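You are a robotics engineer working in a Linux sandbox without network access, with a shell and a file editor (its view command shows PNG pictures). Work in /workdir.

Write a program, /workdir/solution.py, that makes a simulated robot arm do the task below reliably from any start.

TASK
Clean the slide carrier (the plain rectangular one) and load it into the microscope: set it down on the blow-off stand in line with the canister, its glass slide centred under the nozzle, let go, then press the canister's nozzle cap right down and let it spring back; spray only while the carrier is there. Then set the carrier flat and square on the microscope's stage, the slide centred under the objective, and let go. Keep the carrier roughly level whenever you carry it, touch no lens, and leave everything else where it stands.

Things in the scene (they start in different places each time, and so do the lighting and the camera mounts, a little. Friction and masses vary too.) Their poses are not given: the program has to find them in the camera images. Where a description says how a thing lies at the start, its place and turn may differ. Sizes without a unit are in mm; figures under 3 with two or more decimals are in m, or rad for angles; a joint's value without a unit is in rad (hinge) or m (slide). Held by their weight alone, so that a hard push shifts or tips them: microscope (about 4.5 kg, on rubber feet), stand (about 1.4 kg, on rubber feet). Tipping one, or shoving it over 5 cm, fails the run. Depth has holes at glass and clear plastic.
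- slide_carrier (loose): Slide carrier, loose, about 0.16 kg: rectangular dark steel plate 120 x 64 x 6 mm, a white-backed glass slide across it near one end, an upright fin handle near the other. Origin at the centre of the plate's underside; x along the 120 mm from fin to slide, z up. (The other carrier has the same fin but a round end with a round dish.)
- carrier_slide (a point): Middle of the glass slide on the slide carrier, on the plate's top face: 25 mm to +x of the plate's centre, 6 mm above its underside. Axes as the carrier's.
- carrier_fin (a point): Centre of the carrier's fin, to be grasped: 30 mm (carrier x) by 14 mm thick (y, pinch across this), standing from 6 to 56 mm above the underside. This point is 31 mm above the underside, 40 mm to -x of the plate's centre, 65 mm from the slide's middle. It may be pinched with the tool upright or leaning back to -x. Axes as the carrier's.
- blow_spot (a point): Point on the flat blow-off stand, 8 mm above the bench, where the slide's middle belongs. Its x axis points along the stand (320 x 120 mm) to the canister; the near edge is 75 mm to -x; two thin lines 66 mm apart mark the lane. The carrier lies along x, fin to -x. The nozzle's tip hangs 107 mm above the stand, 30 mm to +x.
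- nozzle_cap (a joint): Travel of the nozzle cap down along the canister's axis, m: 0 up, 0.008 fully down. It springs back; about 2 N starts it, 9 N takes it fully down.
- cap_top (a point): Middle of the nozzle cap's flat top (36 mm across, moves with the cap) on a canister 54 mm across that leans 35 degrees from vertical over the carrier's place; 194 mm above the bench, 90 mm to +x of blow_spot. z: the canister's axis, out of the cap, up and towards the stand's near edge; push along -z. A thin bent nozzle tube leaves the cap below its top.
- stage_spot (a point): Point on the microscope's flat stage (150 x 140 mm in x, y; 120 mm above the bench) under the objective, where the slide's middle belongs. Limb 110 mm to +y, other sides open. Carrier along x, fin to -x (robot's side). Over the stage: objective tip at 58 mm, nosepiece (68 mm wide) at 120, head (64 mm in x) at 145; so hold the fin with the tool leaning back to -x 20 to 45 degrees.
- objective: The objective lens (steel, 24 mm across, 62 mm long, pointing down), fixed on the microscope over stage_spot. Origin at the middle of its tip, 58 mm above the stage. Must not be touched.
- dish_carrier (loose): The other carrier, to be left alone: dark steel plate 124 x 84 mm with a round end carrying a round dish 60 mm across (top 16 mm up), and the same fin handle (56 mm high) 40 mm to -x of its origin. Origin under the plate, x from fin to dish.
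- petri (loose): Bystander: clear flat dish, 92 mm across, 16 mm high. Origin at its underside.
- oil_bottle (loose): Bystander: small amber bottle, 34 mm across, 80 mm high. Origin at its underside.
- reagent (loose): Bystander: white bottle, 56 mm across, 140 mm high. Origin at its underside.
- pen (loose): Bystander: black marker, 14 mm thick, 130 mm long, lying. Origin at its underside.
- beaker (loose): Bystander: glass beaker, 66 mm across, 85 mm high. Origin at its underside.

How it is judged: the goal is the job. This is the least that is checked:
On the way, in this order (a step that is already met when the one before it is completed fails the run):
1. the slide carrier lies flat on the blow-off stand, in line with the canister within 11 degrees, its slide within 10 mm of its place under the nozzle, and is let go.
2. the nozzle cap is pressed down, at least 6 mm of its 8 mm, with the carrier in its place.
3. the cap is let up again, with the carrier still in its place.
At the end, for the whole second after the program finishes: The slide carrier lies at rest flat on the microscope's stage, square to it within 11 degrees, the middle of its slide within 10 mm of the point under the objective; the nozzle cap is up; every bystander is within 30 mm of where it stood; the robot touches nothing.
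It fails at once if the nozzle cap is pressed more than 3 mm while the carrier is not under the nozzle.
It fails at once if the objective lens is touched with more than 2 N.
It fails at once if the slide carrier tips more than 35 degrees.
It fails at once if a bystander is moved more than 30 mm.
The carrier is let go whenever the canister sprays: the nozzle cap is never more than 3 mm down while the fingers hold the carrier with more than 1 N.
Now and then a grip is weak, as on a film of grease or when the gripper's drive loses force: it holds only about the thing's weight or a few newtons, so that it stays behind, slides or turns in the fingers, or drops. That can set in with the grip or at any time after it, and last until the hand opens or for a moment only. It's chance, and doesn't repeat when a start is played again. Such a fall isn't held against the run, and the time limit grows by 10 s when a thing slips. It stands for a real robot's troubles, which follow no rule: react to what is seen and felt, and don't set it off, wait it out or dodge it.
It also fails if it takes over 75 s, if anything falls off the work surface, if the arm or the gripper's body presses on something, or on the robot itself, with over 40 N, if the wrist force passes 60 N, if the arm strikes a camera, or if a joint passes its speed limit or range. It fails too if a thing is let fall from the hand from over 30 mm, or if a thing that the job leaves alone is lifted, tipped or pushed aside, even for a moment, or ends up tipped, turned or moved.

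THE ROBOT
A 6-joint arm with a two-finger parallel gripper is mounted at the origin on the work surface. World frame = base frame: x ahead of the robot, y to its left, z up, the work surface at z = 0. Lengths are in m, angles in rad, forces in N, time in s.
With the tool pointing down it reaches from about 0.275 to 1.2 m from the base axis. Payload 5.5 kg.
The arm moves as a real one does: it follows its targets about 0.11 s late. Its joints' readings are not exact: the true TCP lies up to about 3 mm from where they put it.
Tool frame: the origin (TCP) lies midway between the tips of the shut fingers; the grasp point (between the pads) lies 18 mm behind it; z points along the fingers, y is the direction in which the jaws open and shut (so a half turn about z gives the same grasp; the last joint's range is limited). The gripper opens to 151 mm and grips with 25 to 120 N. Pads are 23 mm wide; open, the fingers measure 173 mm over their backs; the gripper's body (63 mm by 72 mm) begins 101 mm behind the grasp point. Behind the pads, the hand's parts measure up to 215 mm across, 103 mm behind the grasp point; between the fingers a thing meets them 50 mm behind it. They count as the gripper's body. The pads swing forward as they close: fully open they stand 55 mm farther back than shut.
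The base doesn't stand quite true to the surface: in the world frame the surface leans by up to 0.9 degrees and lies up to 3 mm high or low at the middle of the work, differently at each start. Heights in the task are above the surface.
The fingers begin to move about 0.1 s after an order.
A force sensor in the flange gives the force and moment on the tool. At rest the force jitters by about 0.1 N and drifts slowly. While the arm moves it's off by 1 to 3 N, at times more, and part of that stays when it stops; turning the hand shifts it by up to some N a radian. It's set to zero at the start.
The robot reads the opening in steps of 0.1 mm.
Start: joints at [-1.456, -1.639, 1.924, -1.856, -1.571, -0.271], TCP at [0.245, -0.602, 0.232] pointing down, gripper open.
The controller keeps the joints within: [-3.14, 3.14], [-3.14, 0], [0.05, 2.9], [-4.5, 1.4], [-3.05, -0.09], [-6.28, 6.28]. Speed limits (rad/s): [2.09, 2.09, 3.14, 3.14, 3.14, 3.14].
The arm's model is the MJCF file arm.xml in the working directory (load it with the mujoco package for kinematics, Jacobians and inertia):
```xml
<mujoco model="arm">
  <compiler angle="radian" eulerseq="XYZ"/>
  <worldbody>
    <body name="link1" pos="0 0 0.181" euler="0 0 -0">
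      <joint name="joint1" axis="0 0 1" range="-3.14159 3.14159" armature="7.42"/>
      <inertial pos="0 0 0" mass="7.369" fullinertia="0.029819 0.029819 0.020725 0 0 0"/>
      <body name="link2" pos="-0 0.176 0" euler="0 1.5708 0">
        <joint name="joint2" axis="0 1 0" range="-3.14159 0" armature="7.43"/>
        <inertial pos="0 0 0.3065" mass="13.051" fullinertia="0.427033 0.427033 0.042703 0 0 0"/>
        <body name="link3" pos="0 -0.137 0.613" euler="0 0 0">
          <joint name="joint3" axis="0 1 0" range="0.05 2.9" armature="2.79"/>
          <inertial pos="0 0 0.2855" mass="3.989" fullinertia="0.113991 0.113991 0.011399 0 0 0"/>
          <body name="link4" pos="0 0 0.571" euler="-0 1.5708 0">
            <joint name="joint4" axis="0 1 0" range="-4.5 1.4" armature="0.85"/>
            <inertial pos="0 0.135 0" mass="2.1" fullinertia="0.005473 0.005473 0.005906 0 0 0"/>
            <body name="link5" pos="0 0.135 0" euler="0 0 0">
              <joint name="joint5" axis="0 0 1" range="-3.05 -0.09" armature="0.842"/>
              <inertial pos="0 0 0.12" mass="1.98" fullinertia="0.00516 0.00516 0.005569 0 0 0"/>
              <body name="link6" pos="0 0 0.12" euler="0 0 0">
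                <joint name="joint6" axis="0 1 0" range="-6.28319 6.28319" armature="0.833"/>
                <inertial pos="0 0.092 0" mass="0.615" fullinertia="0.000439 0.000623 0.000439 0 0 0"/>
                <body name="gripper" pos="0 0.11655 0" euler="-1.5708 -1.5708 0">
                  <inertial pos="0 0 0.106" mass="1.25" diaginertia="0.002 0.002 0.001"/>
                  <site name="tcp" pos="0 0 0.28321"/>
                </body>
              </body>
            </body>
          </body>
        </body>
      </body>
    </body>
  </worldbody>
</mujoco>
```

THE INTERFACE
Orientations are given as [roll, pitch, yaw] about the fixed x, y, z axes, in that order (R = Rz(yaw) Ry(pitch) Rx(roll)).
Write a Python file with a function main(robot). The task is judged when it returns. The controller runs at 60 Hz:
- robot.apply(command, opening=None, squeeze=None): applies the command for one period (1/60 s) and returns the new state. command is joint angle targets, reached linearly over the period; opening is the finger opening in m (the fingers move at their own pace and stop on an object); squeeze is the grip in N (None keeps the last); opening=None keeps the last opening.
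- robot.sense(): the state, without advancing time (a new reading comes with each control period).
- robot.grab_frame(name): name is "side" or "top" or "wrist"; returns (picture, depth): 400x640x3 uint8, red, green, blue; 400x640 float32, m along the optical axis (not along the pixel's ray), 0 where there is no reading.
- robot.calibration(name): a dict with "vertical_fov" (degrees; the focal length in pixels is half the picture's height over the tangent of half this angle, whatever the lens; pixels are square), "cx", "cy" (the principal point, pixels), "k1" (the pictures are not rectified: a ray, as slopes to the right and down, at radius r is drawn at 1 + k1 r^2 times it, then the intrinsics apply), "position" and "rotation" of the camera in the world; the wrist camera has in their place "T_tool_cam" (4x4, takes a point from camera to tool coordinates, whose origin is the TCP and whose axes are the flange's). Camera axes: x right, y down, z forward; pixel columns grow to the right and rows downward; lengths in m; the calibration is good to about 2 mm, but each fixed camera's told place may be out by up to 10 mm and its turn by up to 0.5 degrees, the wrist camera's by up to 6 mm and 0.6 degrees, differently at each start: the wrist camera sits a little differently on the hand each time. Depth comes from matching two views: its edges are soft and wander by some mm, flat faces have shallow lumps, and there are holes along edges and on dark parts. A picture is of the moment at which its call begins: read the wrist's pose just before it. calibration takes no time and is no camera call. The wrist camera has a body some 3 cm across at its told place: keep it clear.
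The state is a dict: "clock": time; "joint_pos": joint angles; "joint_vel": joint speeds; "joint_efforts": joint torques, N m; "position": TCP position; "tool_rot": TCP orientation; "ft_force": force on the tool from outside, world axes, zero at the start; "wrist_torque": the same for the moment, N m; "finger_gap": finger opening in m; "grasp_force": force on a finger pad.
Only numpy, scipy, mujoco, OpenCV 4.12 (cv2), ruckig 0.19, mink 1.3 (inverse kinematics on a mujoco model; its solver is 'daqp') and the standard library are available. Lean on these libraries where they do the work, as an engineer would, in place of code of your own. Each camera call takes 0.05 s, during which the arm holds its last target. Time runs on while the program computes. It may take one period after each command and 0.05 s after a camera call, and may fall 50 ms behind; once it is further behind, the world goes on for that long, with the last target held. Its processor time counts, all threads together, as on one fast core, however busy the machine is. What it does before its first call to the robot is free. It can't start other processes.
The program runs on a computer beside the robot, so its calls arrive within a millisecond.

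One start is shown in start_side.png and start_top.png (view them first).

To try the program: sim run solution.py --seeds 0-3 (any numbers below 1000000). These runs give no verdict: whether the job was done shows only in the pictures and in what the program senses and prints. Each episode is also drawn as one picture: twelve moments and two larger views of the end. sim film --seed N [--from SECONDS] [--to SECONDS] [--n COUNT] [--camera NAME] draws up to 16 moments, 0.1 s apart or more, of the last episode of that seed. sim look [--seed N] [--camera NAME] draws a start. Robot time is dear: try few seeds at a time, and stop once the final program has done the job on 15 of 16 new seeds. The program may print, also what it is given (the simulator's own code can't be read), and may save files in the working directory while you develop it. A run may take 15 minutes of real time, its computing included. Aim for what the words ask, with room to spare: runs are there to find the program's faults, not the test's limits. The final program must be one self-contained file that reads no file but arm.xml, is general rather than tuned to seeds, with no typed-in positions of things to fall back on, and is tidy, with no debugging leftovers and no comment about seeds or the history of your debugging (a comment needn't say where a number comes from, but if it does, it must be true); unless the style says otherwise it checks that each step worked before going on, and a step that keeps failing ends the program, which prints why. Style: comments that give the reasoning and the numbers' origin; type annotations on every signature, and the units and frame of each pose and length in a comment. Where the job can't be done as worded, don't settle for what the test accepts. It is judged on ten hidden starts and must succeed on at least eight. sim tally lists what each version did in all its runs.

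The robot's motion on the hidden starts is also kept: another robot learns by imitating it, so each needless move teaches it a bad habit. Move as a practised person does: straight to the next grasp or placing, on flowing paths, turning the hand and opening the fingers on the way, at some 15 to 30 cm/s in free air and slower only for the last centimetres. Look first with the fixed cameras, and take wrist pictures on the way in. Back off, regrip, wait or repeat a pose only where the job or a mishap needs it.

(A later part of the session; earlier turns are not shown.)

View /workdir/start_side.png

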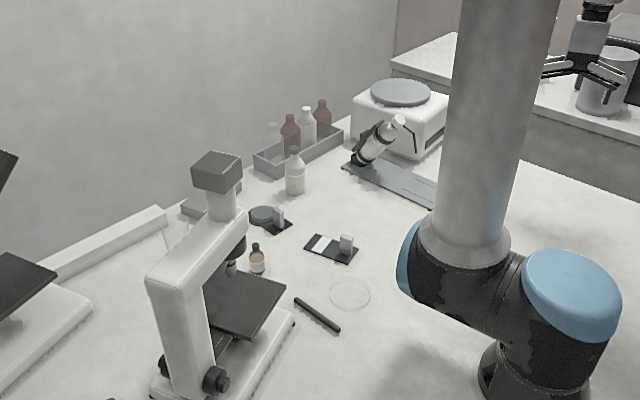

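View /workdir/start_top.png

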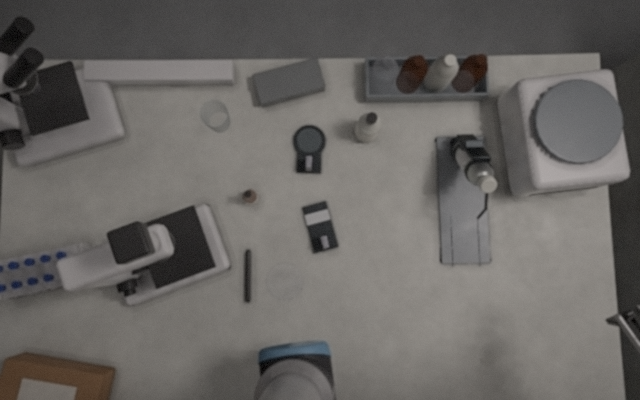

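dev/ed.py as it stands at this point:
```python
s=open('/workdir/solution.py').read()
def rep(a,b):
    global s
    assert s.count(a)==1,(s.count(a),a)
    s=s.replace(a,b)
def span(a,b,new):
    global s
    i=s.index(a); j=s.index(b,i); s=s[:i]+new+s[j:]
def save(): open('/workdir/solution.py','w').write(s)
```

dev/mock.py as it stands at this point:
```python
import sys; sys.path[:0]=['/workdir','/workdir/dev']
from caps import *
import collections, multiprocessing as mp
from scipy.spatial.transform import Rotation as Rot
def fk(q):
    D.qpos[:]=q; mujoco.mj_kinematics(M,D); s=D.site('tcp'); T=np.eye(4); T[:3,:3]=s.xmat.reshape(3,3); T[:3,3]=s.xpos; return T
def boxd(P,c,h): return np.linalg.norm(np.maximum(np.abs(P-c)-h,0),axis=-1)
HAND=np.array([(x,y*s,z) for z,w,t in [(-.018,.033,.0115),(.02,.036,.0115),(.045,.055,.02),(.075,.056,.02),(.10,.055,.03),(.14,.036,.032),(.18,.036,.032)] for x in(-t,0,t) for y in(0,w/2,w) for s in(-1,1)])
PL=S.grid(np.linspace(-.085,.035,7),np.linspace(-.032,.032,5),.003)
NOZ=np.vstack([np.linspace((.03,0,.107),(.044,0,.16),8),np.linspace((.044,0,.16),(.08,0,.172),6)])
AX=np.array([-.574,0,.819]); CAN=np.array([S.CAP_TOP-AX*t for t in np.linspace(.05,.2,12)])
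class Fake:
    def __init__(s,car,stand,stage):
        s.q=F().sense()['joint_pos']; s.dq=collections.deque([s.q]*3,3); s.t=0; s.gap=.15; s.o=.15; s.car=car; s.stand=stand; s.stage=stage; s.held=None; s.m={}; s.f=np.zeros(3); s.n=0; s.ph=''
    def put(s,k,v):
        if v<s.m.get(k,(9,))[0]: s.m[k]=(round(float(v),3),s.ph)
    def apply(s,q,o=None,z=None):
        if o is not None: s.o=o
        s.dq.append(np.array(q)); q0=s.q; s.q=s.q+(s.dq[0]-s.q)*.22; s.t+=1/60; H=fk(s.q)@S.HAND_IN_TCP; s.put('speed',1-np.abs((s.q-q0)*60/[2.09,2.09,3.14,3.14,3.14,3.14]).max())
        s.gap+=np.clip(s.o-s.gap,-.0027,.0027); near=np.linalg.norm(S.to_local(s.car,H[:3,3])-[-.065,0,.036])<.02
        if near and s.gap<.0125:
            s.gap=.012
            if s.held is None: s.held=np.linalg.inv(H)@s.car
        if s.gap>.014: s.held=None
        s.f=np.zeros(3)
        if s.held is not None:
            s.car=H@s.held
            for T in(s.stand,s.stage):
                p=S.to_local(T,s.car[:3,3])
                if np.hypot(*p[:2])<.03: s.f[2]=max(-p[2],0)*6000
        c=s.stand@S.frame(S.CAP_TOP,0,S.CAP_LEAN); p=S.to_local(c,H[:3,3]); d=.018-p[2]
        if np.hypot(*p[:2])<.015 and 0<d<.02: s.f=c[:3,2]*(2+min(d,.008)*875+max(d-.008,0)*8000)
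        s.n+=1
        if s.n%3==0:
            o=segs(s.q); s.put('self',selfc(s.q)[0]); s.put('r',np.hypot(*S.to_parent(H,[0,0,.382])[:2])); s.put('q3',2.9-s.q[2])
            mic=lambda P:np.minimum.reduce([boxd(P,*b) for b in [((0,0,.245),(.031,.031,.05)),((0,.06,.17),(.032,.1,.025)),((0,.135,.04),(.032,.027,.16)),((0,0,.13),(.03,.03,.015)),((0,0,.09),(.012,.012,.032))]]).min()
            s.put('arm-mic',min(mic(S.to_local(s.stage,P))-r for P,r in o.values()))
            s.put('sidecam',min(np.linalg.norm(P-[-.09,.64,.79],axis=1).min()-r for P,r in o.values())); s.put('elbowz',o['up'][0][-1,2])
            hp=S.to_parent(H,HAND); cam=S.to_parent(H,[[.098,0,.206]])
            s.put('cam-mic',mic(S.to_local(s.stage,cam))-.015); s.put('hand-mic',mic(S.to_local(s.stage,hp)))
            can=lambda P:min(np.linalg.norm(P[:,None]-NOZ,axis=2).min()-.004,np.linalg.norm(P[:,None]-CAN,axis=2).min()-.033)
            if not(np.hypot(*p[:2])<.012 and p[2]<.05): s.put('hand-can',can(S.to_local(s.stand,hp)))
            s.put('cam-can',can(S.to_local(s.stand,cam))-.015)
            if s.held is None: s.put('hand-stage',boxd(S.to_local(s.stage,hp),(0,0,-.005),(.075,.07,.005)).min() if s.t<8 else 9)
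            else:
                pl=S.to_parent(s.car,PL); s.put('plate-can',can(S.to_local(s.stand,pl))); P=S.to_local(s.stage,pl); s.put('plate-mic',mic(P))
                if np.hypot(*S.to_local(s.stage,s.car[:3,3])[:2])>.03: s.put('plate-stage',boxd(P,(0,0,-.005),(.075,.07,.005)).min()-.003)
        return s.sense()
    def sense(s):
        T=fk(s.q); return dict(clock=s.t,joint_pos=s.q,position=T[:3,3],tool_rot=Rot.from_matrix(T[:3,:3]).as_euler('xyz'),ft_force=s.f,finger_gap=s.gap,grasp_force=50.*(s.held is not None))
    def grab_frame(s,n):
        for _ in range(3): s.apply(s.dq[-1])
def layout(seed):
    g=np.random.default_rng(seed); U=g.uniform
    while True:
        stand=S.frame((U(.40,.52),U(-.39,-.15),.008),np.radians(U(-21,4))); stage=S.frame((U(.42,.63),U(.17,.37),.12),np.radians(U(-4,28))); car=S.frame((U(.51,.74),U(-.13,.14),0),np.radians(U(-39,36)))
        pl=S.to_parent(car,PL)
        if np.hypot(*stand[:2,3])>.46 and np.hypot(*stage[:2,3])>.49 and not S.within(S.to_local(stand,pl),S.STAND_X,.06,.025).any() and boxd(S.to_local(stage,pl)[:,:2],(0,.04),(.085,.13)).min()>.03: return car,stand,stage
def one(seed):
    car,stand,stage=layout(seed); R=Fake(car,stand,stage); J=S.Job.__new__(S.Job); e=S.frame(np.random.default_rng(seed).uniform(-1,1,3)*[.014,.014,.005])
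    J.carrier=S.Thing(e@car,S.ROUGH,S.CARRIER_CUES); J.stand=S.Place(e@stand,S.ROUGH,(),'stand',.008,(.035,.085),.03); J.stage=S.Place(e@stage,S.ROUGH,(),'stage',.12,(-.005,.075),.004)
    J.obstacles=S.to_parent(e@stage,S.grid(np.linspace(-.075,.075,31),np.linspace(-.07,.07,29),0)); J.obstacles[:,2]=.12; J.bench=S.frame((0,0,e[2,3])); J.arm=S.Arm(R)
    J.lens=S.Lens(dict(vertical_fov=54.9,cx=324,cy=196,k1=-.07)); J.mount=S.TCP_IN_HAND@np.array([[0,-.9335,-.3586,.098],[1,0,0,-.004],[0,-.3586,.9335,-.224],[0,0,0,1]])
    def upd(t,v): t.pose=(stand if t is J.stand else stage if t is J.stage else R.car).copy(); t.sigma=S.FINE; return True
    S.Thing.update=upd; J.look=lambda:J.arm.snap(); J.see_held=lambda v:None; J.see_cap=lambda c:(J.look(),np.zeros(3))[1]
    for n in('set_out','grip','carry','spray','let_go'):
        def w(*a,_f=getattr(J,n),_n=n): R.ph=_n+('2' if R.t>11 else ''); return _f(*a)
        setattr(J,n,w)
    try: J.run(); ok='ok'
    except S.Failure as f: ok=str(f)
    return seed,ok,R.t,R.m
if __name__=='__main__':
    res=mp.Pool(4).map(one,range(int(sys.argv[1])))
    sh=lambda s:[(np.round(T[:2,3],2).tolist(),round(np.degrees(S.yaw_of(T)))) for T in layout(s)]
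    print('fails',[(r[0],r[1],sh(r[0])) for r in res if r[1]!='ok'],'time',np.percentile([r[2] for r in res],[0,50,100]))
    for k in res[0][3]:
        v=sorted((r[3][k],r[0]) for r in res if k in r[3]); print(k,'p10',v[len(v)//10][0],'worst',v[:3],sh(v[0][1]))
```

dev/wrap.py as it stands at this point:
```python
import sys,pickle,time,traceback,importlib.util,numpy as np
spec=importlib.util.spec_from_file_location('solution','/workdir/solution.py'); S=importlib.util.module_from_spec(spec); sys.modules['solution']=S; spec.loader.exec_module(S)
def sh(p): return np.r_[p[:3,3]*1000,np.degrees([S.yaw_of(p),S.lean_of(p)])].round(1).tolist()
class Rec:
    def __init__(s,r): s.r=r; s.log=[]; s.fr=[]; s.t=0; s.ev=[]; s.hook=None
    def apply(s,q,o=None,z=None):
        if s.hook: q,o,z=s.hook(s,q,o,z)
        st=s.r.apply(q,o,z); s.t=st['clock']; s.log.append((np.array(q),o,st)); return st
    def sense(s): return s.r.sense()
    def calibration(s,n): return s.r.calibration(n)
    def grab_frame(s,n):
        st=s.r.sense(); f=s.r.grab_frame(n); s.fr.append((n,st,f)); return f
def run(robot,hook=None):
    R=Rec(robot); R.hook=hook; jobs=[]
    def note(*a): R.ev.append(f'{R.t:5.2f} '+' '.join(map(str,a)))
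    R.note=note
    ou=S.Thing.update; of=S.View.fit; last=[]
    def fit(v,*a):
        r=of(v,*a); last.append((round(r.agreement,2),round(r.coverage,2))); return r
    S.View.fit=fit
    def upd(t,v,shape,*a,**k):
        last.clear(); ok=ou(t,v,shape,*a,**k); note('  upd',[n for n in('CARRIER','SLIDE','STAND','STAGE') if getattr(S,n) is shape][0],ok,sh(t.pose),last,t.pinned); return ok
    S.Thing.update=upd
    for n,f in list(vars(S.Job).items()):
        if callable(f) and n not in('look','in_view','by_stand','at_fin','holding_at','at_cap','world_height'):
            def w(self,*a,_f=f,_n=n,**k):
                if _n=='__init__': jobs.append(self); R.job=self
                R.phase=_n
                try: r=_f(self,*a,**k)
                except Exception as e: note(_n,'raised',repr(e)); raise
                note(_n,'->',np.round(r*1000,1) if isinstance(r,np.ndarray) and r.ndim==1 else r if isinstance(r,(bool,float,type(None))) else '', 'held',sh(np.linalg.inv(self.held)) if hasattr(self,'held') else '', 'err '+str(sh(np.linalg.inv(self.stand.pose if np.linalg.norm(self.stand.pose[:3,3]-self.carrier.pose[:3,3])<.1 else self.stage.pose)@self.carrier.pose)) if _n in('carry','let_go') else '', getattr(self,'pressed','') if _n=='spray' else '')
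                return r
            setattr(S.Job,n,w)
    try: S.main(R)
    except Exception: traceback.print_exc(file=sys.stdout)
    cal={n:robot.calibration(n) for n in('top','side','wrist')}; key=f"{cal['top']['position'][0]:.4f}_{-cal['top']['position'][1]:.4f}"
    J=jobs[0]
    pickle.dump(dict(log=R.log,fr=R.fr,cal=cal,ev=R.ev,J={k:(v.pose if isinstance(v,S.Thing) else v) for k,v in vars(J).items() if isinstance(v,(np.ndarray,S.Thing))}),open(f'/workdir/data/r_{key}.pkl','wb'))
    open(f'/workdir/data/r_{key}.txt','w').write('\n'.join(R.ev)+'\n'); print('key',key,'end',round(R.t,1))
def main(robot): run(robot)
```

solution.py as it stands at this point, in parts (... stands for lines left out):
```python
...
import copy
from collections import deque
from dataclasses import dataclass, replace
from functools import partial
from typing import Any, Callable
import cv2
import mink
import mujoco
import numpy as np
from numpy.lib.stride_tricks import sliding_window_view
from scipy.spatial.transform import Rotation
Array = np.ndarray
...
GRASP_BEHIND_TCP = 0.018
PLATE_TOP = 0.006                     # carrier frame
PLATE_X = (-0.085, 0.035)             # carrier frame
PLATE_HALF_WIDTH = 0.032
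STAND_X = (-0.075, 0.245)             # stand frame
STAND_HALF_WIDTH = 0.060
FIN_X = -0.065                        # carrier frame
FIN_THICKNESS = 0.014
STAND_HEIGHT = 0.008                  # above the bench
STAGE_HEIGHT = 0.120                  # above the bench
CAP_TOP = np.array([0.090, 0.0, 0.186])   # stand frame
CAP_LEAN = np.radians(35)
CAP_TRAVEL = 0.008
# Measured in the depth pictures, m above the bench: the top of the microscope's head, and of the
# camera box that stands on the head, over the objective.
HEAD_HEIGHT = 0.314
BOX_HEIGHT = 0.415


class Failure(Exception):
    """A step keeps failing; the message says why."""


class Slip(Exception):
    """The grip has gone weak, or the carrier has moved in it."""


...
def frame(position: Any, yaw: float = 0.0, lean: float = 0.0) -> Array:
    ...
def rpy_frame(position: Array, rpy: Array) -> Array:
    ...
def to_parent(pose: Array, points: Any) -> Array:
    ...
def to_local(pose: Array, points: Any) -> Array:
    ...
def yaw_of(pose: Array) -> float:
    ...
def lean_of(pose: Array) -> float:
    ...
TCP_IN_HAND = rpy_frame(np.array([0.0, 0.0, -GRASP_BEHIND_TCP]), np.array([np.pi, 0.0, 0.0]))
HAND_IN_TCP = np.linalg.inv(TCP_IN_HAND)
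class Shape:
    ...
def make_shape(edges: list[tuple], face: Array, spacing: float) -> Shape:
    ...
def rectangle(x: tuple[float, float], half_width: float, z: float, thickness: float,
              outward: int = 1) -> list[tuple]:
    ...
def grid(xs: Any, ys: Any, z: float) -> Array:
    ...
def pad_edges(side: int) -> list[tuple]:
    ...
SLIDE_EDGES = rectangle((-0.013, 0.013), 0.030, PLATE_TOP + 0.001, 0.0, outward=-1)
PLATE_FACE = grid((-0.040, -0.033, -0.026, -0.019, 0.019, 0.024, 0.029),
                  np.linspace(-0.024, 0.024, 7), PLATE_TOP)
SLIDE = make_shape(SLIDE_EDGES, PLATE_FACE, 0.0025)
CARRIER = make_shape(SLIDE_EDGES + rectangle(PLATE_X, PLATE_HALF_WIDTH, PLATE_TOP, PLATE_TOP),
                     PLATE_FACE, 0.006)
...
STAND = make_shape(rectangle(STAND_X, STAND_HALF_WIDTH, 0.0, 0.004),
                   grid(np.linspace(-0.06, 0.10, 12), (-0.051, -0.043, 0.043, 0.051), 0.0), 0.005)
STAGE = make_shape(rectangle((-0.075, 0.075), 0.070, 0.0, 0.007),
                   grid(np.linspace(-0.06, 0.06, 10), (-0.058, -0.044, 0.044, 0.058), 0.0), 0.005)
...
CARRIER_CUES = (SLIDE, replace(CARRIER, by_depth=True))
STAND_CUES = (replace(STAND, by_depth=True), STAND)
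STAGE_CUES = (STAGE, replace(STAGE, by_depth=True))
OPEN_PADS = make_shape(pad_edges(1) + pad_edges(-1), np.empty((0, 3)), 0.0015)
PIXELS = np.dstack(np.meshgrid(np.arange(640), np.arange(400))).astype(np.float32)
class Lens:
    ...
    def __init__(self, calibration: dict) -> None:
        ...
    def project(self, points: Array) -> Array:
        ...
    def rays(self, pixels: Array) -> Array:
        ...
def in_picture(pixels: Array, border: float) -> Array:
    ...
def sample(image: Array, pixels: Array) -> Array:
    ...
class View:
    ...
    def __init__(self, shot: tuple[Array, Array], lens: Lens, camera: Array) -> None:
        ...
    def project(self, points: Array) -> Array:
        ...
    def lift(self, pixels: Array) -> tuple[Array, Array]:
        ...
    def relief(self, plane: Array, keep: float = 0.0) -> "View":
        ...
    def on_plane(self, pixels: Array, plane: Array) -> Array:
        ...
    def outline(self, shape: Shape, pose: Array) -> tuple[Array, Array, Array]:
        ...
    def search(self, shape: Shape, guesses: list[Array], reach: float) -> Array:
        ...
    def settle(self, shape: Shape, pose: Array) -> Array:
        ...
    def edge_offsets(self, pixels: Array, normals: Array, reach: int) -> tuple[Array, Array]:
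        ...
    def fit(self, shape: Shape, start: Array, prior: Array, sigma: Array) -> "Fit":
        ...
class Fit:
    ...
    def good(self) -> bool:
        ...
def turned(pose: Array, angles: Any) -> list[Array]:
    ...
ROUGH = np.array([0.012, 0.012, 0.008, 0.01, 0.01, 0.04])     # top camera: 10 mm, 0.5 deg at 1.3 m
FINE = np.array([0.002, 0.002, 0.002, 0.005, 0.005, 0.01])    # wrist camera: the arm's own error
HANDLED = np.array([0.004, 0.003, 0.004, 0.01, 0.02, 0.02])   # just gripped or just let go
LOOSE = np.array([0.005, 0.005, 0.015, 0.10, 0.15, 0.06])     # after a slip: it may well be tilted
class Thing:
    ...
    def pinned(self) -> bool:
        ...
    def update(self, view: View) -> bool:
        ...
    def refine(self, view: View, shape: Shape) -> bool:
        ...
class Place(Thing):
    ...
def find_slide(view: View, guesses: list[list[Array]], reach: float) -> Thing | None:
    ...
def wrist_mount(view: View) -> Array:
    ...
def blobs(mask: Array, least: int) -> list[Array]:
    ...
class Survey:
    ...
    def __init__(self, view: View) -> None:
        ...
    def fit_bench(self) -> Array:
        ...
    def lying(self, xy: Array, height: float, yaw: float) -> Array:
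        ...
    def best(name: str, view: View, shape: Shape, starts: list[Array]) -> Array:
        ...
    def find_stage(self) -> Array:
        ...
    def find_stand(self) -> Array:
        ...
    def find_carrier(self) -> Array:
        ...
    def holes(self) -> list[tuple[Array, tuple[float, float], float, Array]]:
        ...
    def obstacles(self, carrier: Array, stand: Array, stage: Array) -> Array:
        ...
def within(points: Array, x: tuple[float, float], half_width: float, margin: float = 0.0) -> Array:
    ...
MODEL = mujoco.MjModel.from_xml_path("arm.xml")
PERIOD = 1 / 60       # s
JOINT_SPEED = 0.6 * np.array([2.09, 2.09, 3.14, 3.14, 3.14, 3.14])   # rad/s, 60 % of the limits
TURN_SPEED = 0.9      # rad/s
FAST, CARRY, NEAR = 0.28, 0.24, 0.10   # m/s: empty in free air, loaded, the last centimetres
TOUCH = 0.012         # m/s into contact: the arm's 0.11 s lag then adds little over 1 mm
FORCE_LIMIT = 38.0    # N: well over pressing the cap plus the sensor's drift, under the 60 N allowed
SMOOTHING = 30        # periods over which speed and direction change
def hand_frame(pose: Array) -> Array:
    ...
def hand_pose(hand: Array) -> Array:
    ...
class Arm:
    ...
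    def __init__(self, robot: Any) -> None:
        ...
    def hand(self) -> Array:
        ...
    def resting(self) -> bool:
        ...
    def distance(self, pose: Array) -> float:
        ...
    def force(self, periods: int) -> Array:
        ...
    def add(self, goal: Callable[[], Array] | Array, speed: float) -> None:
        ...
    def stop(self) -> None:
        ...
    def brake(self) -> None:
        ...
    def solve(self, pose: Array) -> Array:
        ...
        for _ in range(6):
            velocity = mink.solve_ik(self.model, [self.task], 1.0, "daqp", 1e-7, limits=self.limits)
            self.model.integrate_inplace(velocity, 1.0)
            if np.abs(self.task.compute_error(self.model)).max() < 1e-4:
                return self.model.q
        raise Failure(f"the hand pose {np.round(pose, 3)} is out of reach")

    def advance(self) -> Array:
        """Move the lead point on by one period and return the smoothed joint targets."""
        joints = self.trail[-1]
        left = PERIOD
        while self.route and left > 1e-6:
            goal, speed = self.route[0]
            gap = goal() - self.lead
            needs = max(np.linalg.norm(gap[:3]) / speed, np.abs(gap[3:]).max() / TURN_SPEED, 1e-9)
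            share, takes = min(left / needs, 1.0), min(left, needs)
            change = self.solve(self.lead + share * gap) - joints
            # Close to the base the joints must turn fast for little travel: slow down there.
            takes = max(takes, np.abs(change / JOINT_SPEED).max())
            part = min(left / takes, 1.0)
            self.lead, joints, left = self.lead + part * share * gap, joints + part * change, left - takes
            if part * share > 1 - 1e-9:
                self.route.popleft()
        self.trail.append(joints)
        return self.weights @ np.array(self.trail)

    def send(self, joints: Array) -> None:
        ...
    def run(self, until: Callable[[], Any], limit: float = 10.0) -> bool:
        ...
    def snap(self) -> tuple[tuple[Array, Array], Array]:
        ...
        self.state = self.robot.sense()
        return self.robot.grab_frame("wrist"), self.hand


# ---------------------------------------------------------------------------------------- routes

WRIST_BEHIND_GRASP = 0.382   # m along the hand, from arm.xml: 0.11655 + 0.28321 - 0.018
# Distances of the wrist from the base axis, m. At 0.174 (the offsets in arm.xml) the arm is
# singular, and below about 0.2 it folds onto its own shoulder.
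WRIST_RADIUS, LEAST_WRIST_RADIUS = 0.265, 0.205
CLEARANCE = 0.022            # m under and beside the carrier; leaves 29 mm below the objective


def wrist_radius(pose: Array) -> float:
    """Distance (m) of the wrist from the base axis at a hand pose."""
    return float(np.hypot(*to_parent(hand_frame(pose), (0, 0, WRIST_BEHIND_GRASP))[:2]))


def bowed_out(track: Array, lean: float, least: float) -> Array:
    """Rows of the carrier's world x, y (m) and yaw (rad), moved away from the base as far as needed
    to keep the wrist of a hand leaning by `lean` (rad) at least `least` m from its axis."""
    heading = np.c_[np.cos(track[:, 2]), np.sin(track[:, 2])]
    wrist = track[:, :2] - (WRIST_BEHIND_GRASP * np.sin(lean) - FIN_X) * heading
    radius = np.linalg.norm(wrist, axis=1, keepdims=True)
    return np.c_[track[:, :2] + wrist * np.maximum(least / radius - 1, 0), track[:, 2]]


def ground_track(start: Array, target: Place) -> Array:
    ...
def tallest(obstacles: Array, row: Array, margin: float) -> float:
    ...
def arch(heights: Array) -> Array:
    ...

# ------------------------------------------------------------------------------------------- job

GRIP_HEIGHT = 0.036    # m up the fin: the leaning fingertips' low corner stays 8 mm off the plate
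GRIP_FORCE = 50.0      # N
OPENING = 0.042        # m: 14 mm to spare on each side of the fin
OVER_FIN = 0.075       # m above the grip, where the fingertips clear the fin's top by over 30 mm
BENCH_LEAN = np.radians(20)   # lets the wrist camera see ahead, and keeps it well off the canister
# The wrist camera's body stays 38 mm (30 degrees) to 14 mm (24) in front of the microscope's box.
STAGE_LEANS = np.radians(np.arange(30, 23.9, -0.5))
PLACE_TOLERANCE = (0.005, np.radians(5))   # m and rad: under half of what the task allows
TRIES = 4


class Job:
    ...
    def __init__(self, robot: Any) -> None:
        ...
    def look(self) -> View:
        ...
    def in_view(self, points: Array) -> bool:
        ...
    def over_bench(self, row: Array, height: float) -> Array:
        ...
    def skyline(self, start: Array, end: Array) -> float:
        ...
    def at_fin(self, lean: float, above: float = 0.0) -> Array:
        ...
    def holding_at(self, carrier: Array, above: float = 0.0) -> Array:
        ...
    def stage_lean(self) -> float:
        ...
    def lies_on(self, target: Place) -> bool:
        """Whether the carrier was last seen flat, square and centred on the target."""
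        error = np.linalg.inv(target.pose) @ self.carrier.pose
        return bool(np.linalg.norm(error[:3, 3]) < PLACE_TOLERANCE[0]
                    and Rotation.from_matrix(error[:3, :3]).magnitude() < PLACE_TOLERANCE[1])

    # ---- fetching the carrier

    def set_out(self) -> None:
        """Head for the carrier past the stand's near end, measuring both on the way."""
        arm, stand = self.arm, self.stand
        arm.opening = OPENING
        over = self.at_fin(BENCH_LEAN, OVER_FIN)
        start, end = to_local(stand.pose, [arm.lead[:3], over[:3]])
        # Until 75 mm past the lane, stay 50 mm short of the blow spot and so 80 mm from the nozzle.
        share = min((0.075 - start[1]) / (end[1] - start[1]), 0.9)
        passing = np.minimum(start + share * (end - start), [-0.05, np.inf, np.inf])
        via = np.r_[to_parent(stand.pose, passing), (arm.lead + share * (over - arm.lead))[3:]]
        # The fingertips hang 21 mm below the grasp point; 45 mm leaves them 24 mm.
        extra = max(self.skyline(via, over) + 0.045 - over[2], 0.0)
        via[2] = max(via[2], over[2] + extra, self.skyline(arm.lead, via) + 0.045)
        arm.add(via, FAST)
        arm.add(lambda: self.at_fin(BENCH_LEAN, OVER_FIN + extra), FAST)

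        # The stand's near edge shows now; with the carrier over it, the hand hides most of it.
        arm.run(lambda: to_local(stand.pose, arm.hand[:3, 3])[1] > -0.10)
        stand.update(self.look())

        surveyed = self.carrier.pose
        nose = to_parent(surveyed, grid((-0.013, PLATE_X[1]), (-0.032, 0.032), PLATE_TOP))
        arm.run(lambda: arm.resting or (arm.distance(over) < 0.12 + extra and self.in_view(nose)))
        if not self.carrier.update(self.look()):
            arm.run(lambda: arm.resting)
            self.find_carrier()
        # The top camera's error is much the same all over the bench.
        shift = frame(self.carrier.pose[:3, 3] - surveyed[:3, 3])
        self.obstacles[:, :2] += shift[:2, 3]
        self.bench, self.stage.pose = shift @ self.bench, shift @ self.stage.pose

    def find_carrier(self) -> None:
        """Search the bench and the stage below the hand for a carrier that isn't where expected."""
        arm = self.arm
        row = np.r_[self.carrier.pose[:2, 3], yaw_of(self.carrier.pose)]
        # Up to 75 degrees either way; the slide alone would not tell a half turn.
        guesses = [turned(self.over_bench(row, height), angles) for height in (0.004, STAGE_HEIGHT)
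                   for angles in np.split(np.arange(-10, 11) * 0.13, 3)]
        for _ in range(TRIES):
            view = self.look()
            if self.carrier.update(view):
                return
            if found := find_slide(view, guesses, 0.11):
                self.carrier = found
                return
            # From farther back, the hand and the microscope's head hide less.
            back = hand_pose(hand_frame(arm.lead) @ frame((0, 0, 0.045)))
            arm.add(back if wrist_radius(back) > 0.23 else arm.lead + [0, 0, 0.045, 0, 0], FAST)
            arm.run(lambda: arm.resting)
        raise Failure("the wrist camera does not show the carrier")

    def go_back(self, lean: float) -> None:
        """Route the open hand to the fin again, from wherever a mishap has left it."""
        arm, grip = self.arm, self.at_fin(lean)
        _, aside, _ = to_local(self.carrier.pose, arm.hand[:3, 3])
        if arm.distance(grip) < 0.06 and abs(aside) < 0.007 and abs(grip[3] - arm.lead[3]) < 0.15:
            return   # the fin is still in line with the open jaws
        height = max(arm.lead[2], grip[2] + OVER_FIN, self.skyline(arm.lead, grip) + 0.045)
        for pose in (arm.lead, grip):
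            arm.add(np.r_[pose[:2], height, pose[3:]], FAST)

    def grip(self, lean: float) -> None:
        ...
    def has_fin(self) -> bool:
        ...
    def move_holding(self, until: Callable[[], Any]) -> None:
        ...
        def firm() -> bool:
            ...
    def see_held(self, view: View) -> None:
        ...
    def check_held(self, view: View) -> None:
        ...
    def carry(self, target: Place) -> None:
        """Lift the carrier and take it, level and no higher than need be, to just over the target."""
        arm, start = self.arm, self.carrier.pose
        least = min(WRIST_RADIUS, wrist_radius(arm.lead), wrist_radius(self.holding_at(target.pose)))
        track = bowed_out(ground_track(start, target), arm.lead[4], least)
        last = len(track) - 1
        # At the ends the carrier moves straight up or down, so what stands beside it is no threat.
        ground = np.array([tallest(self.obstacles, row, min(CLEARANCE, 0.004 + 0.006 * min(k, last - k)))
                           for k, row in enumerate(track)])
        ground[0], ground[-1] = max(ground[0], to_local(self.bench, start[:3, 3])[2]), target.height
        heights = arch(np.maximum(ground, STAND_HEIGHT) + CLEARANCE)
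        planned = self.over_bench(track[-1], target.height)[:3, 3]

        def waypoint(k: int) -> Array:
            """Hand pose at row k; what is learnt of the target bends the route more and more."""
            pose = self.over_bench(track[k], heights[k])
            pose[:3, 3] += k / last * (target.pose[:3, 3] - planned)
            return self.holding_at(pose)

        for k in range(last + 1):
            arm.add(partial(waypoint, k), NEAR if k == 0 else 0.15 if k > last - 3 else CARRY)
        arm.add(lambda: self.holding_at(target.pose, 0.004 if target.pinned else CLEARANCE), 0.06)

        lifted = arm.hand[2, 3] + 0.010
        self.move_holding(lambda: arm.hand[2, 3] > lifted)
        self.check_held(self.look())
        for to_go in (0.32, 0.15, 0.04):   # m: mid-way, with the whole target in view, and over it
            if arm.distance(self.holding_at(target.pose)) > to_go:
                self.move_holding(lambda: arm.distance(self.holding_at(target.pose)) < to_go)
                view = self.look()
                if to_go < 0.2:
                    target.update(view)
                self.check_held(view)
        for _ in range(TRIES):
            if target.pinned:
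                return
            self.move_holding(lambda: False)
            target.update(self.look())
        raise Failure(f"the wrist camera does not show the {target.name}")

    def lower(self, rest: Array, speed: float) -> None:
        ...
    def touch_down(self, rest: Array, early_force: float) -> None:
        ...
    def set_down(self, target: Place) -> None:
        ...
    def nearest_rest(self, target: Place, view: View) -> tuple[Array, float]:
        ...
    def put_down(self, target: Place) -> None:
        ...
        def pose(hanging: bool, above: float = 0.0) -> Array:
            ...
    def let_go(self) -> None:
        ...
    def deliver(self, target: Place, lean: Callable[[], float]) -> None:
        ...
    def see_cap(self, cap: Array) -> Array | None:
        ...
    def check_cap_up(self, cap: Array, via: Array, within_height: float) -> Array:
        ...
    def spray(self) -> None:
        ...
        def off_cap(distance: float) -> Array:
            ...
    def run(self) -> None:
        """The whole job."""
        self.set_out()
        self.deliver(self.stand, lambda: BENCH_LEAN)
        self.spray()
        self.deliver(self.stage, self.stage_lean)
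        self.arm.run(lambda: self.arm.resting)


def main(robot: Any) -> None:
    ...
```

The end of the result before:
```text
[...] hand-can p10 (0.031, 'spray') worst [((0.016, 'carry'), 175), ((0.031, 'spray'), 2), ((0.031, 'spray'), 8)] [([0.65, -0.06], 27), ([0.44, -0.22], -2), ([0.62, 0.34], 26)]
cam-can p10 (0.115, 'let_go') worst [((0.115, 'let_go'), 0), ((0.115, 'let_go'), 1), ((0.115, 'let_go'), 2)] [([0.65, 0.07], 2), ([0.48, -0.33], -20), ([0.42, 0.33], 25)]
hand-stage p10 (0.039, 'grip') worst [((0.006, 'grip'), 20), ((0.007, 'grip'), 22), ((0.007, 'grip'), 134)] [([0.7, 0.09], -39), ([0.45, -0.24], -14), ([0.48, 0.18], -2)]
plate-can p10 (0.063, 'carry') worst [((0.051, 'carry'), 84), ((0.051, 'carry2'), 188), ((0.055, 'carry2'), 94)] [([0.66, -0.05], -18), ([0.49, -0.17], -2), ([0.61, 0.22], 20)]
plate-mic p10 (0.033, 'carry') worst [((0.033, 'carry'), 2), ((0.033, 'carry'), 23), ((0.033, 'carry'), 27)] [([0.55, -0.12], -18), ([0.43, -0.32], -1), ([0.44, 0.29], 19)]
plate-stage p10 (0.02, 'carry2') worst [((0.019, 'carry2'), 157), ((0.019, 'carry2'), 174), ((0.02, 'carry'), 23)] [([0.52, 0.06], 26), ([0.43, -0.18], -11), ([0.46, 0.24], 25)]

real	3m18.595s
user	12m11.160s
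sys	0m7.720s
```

```bash
cd /workdir; cat > dev/m2.py <<'E'
from mock import *
def clr(p,stage):
    o=segs(ik(p)); return min(np.minimum.reduce([boxd(S.to_local(stage,P),*b) for b in [((0,0,.245),(.031,.031,.05)),((0,.06,.17),(.032,.1,.025)),((0,.135,.04),(.032,.027,.16))]]).min()-r for P,r in o.values())
n=0
for s in range(300):
    car,stand,stage=layout(s); f=lambda l:clr(S.hand_pose(car@S.frame((-.065,0,.036),0,np.radians(l))),stage)
    if f(20)<.02:
        n+=1; print(s,[(np.round(T[:2,3],2).tolist(),round(np.degrees(S.yaw_of(T)))) for T in(car,stage)],np.round([f(l) for l in(-10,0,10,20,30)],3))
print(n)
E
OPENBLAS_NUM_THREADS=1 python dev/m2.py
```

```text
9 [([0.71, 0.12], -37), ([0.58, 0.31], 25)] [ 0.094  0.063  0.026 -0.014 -0.016]
16 [([0.71, 0.1], -36), ([0.49, 0.29], -3)] [ 0.103  0.066  0.035 -0.001 -0.043]
20 [([0.7, 0.09], -39), ([0.48, 0.18], -2)] [ 0.011 -0.037 -0.052 -0.05  -0.048]
22 [([0.71, 0.1], -35), ([0.56, 0.26], 28)] [ 0.061  0.03  -0.002 -0.042 -0.045]
25 [([0.74, 0.08], -30), ([0.5, 0.17], 2)] [ 0.027 -0.037 -0.05  -0.05  -0.049]
55 [([0.67, 0.13], -34), ([0.47, 0.27], 20)] [ 0.065  0.016 -0.015 -0.049 -0.05 ]
94 [([0.64, 0.11], -16), ([0.43, 0.24], 4)] [ 0.042  0.015  0.    -0.012 -0.028]
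125 [([0.69, 0.11], -15), ([0.46, 0.19], 21)] [ 0.024 -0.021 -0.046 -0.05  -0.05 ]
193 [([0.64, 0.11], -38), ([0.45, 0.28], 8)] [ 0.082  0.042  0.009 -0.03  -0.05 ]
211 [([0.72, 0.02], -31), ([0.56, 0.23], 28)] [ 0.097  0.062  0.042  0.017 -0.002]
228 [([0.6, 0.13], -31), ([0.48, 0.32], 6)] [ 0.097  0.071  0.04   0.005 -0.001]
246 [([0.7, 0.13], -29), ([0.57, 0.32], 3)] [0.103 0.076 0.047 0.012 0.002]
267 [([0.64, 0.12], -18), ([0.42, 0.28], 20)] [ 0.079  0.04   0.024  0.008 -0.012]
13
```

```bash
cd /workdir; cat > dev/e2.py <<'E'
from ed import *
rep('''    def advance(self)''','''    def wrist_points(self, poses: Array) -> Array:
        """World points (m) along the middle of the wrist's housings, for a series of hand poses
        that starts near the lead point. Nothing moves."""
        points = []
        for pose in poses:
            self.solve(pose)
            joints = np.array([self.model.data.body(name).xpos
                               for name in ("link4", "link5", "link6", "gripper")])
            points.append(np.linspace(joints[:-1], joints[1:], 5).reshape(-1, 3))
        self.model.update(self.trail[-1])
        return np.vstack(points)

    def advance(self)''')
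rep('''BOX_HEIGHT = 0.415
''','''BOX_HEIGHT = 0.415
# The same two as blocks in the stage frame, each a centre and half sizes, m.
MICROSCOPE_TOP = np.array([[(0, 0.06, 0.170), (0.032, 0.100, 0.025)],
                           [(0, 0.00, 0.245), (0.031, 0.031, 0.050)]])
''')
span('# Distances of the wrist from','CLEARANCE =','''# Distances of the wrist from the base axis, m. At 0.174 (the offsets in arm.xml) the arm is
# singular and folds onto its own shoulder. The first two leave the wrist some 30 mm off the
# shoulder, with the hand at the bench and at the stage's height; the last is the bare minimum.
WRIST_RADIUS, HIGH_WRIST_RADIUS, LEAST_WRIST_RADIUS = 0.265, 0.235, 0.205
WRIST_THICKNESS = 0.055      # m from the middle of its housings to their skin
''')
rep('lean: float, least: float) -> Array:','lean: float, least: Array | float) -> Array:')
rep('''    radius = np.linalg.norm(wrist, axis=1, keepdims=True)
    return np.c_[track[:, :2] + wrist * np.maximum(least / radius - 1, 0), track[:, 2]]''','''    stretch = np.maximum(least / np.linalg.norm(wrist, axis=1) - 1, 0)
    return np.c_[track[:, :2] + wrist * stretch[:, None], track[:, 2]]''')
rep('''        least = min(WRIST_RADIUS, wrist_radius(arm.lead), wrist_radius(self.holding_at(target.pose)))
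        track = bowed_out(ground_track(start, target), arm.lead[4], least)
''','''        track = ground_track(start, target)
        least = [min(wrist_radius(pose), HIGH_WRIST_RADIUS if pose[2] > STAGE_HEIGHT else WRIST_RADIUS)
                 for pose in (arm.lead, self.holding_at(target.pose))]
        track = bowed_out(track, arm.lead[4], np.linspace(*least, len(track)))
''')
rep("back if wrist_radius(back) > 0.23 else arm.lead + [0, 0, 0.045, 0, 0], FAST)","back if wrist_radius(back) > HIGH_WRIST_RADIUS else arm.lead + [0, 0, 0.045, 0, 0],\n                    FAST)")
rep('''BENCH_LEAN = np.radians(20)   # lets the wrist camera see ahead, and keeps it well off the canister
''','''# Leans in order of preference. Leaning lets the wrist camera see ahead, but takes room behind.
BENCH_LEANS = np.radians([20, 15, 10, 5, 0])
''')
span('    def set_out(','        # The stand\'s near edge shows now','''    def way_out(self, lean: float) -> tuple[Array, Array]:
        """Hand poses from the start to the carrier: past the stand's near end, and over the fin."""
        lead, over = self.arm.lead, self.at_fin(lean, OVER_FIN)
        start, end = to_local(self.stand.pose, [lead[:3], over[:3]])
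        # Until 75 mm past the lane, stay 50 mm short of the blow spot and so 80 mm from the nozzle.
        share = min((0.075 - start[1]) / (end[1] - start[1]), 0.9)
        passing = np.minimum(start + share * (end - start), [-0.05, np.inf, np.inf])
        via = np.r_[to_parent(self.stand.pose, passing), (lead + share * (over - lead))[3:]]
        over[2] = max(over[2], self.skyline(via, over) + OVER_THINGS)
        via[2] = max(via[2], over[2], self.skyline(lead, via) + OVER_THINGS)
        return via, over

    def bench_lean(self) -> float:
        """The lean (rad) for the first grip. A carrier that lies beyond the microscope needs a more
        upright hand, or the wrist would sweep the microscope's top."""
        rooms = []
        for lean in BENCH_LEANS:
            via, over = self.way_out(lean)
            poses = np.vstack([np.linspace(self.arm.lead, via, 5), np.linspace(via, over, 6)])
            poses = np.vstack([poses, poses[::-1][:4] - [0, 0, OVER_FIN, 0, 0]])   # and back, low
            points = to_local(self.stage.pose, self.arm.wrist_points(poses))
            outside = np.abs(points[:, None] - MICROSCOPE_TOP[:, 0]) - MICROSCOPE_TOP[:, 1]
            rooms.append(np.linalg.norm(np.maximum(outside, 0), axis=2).min() - WRIST_THICKNESS)
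            if rooms[-1] > 0.035:   # m
                return float(lean)
        if max(rooms) < 0:
            raise Failure("the microscope leaves the wrist no room to reach the carrier")
        return float(BENCH_LEANS[np.argmax(rooms)])

    def set_out(self, lean: float) -> None:
        """Head for a point over the fin with a lean (rad), measuring stand and carrier on the way."""
        arm, stand = self.arm, self.stand
        arm.opening = OPENING
        via, over = self.way_out(lean)
        above = over[2] - self.at_fin(lean)[2]
        arm.add(via, FAST)
        arm.add(partial(self.at_fin, lean, above), FAST)

''')
rep('arm.distance(over) < 0.12 + extra and','arm.distance(over) < 0.12 and')
rep('self.skyline(arm.lead, grip) + 0.045','self.skyline(arm.lead, grip) + OVER_THINGS')
rep('''# Leans in order''','''OVER_THINGS = 0.045    # m for the grasp point, which leaves the fingertips 24 mm
# Leans in order''')
rep('''        self.set_out()
        self.deliver(self.stand, lambda: BENCH_LEAN)''','''        lean = self.bench_lean()
        self.set_out(lean)
        self.deliver(self.stand, lambda: lean)''')
save()
E
python dev/e2.py; sed -i "s/range(int(sys.argv\[1\]))/eval(sys.argv[1])/; s/v\[:3\]/v[:5]/" dev/mock.py; OPENBLAS_NUM_THREADS=1 python dev/mock.py "[9,16,20,22,25,55,94,125,193,211,228,246,267,170,12,175,198,87,8]+list(range(300,360))"
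sed -i "s/'at_cap','world_height'/'over_bench','skyline','has_fin','stage_lean','move_holding','way_out','lower','check_held'/; s/def upd(t,v,shape,\*a,\*\*k):/def upd(t,v):/; s/ok=ou(t,v,shape,\*a,\*\*k); note('  upd',.*\[0\],ok/ok=ou(t,v); note('  upd',getattr(t,'name','carrier')[:7],ok/; s/_n in('carry','let_go')/_n=='let_go'/" dev/wrap.py
sed -i "s/    except Exception: traceback.print_exc(file=sys.stdout)/    except BaseException: traceback.print_exc(file=sys.stdout)/" dev/wrap.py
```

```text
fails [(20, 'the microscope leaves the wrist no room to reach the carrier', [([0.7, 0.09], -39), ([0.45, -0.24], -14), ([0.48, 0.18], -2)]), (25, 'the microscope leaves the wrist no room to reach the carrier', [([0.74, 0.08], -30), ([0.42, -0.39], -16), ([0.5, 0.17], 2)]), (125, 'the microscope leaves the wrist no room to reach the carrier', [([0.69, 0.11], -15), ([0.5, -0.27], -11), ([0.46, 0.19], 21)])] time [ 0.         16.36666667 18.23333333]
speed p10 (0.362, 'carry2') worst [((0.229, 'carry'), 170), ((0.323, 'carry2'), 308), ((0.327, 'carry2'), 327), ((0.343, 'carry2'), 349), ((0.35, 'carry2'), 246)] [([0.52, -0.01], -30), ([0.48, -0.18], 1), ([0.44, 0.24], 10)]
self p10 (0.039, 'grip2') worst [((0.025, 'grip'), 198), ((0.026, 'carry2'), 87), ((0.026, 'grip'), 315), ((0.027, 'carry2'), 55), ((0.03, 'grip'), 321)] [([0.62, -0.08], -19), ([0.5, -0.19], -19), ([0.54, 0.33], 25)]
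r p10 (0.242, 'carry2') worst [((0.239, 'carry2'), 12), ((0.24, 'carry'), 336), ((0.24, 'carry2'), 267), ((0.241, 'carry'), 342), ((0.241, 'carry2'), 343)] [([0.61, -0.0], 31), ([0.5, -0.39], -7), ([0.44, 0.22], 9)]
q3 p10 (0.085, 'carry2') worst [((0.055, 'carry'), 198), ((0.058, 'carry2'), 315), ((0.059, 'carry2'), 55), ((0.061, 'carry2'), 87), ((0.068, 'carry2'), 321)] [([0.62, -0.08], -19), ([0.5, -0.19], -19), ([0.54, 0.33], 25)]
arm-mic p10 (0.038, 'carry2') worst [((0.015, 'carry'), 94), ((0.016, 'grip'), 55), ((0.024, 'grip'), 305), ((0.03, 'carry'), 22), ((0.034, 'let_go2'), 8)] [([0.64, 0.11], -16), ([0.43, -0.2], -3), ([0.43, 0.24], 4)]
sidecam p10 (0.183, 'set_out') worst [((0.183, 'carry'), 8), ((0.183, 'carry'), 198), ((0.183, 'carry'), 314), ((0.183, 'carry2'), 55), ((0.183, 'carry2'), 315)] [([0.61, -0.03], -31), ([0.44, -0.15], -13), ([0.59, 0.34], 9)]
elbowz p10 (0.515, 'carry2') worst [((0.5, 'carry2'), 355), ((0.508, 'carry2'), 307), ((0.511, 'carry2'), 356), ((0.512, 'carry'), 342), ((0.512, 'carry2'), 267)] [([0.69, -0.05], 2), ([0.49, -0.32], -4), ([0.46, 0.24], 27)]
cam-mic p10 (0.029, 'let_go2') worst [((0.013, 'let_go2'), 8), ((0.013, 'let_go2'), 319), ((0.013, 'let_go2'), 332), ((0.021, 'let_go2'), 346), ((0.025, 'let_go2'), 310)] [([0.61, -0.03], -31), ([0.44, -0.15], -13), ([0.59, 0.34], 9)]
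hand-mic p10 (0.033, 'let_go2') worst [((0.026, 'carry2'), 12), ((0.027, 'carry'), 170), ((0.028, 'carry2'), 343), ((0.03, 'carry'), 336), ((0.03, 'carry2'), 94)] [([0.61, -0.0], 31), ([0.5, -0.39], -7), ([0.44, 0.22], 9)]
hand-can p10 (0.031, 'spray') worst [((0.016, 'carry'), 175), ((0.031, 'spray'), 8), ((0.031, 'spray'), 87), ((0.031, 'spray'), 211), ((0.031, 'spray'), 228)] [([0.65, -0.06], 27), ([0.44, -0.22], -2), ([0.62, 0.34], 26)]
cam-can p10 (0.074, 'let_go') worst [((0.061, 'let_go'), 22), ((0.061, 'let_go'), 55), ((0.061, 'let_go'), 94), ((0.061, 'let_go'), 193), ((0.061, 'let_go'), 267)] [([0.71, 0.1], -35), ([0.44, -0.34], -19), ([0.56, 0.26], 28)]
hand-stage p10 (0.041, 'grip') worst [((0.021, 'grip'), 310), ((0.024, 'grip'), 246), ((0.025, 'grip'), 351), ((0.026, 'grip'), 337), ((0.029, 'grip'), 228)] [([0.61, 0.05], -7), ([0.46, -0.16], -4), ([0.56, 0.22], 4)]
plate-can p10 (0.061, 'carry') worst [((0.049, 'carry'), 321), ((0.052, 'carry'), 311), ((0.056, 'carry'), 316), ((0.056, 'carry2'), 339), ((0.057, 'carry2'), 94)] [([0.67, -0.08], -11), ([0.48, -0.17], -9), ([0.57, 0.28], 25)]
plate-mic p10 (0.033, 'carry') worst [((0.033, 'carry'), 170), ((0.033, 'carry'), 198), ((0.033, 'carry'), 301), ((0.033, 'carry'), 314), ((0.033, 'carry'), 317)] [([0.52, -0.01], -30), ([0.48, -0.18], 1), ([0.44, 0.24], 10)]
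plate-stage p10 (0.02, 'carry2') worst [((0.02, 'carry'), 314), ((0.02, 'carry'), 317), ((0.02, 'carry'), 336), ((0.02, 'carry2'), 12), ((0.02, 'carry2'), 94)] [([0.57, -0.05], 29), ([0.51, -0.22], -2), ([0.54, 0.2], 5)]
```

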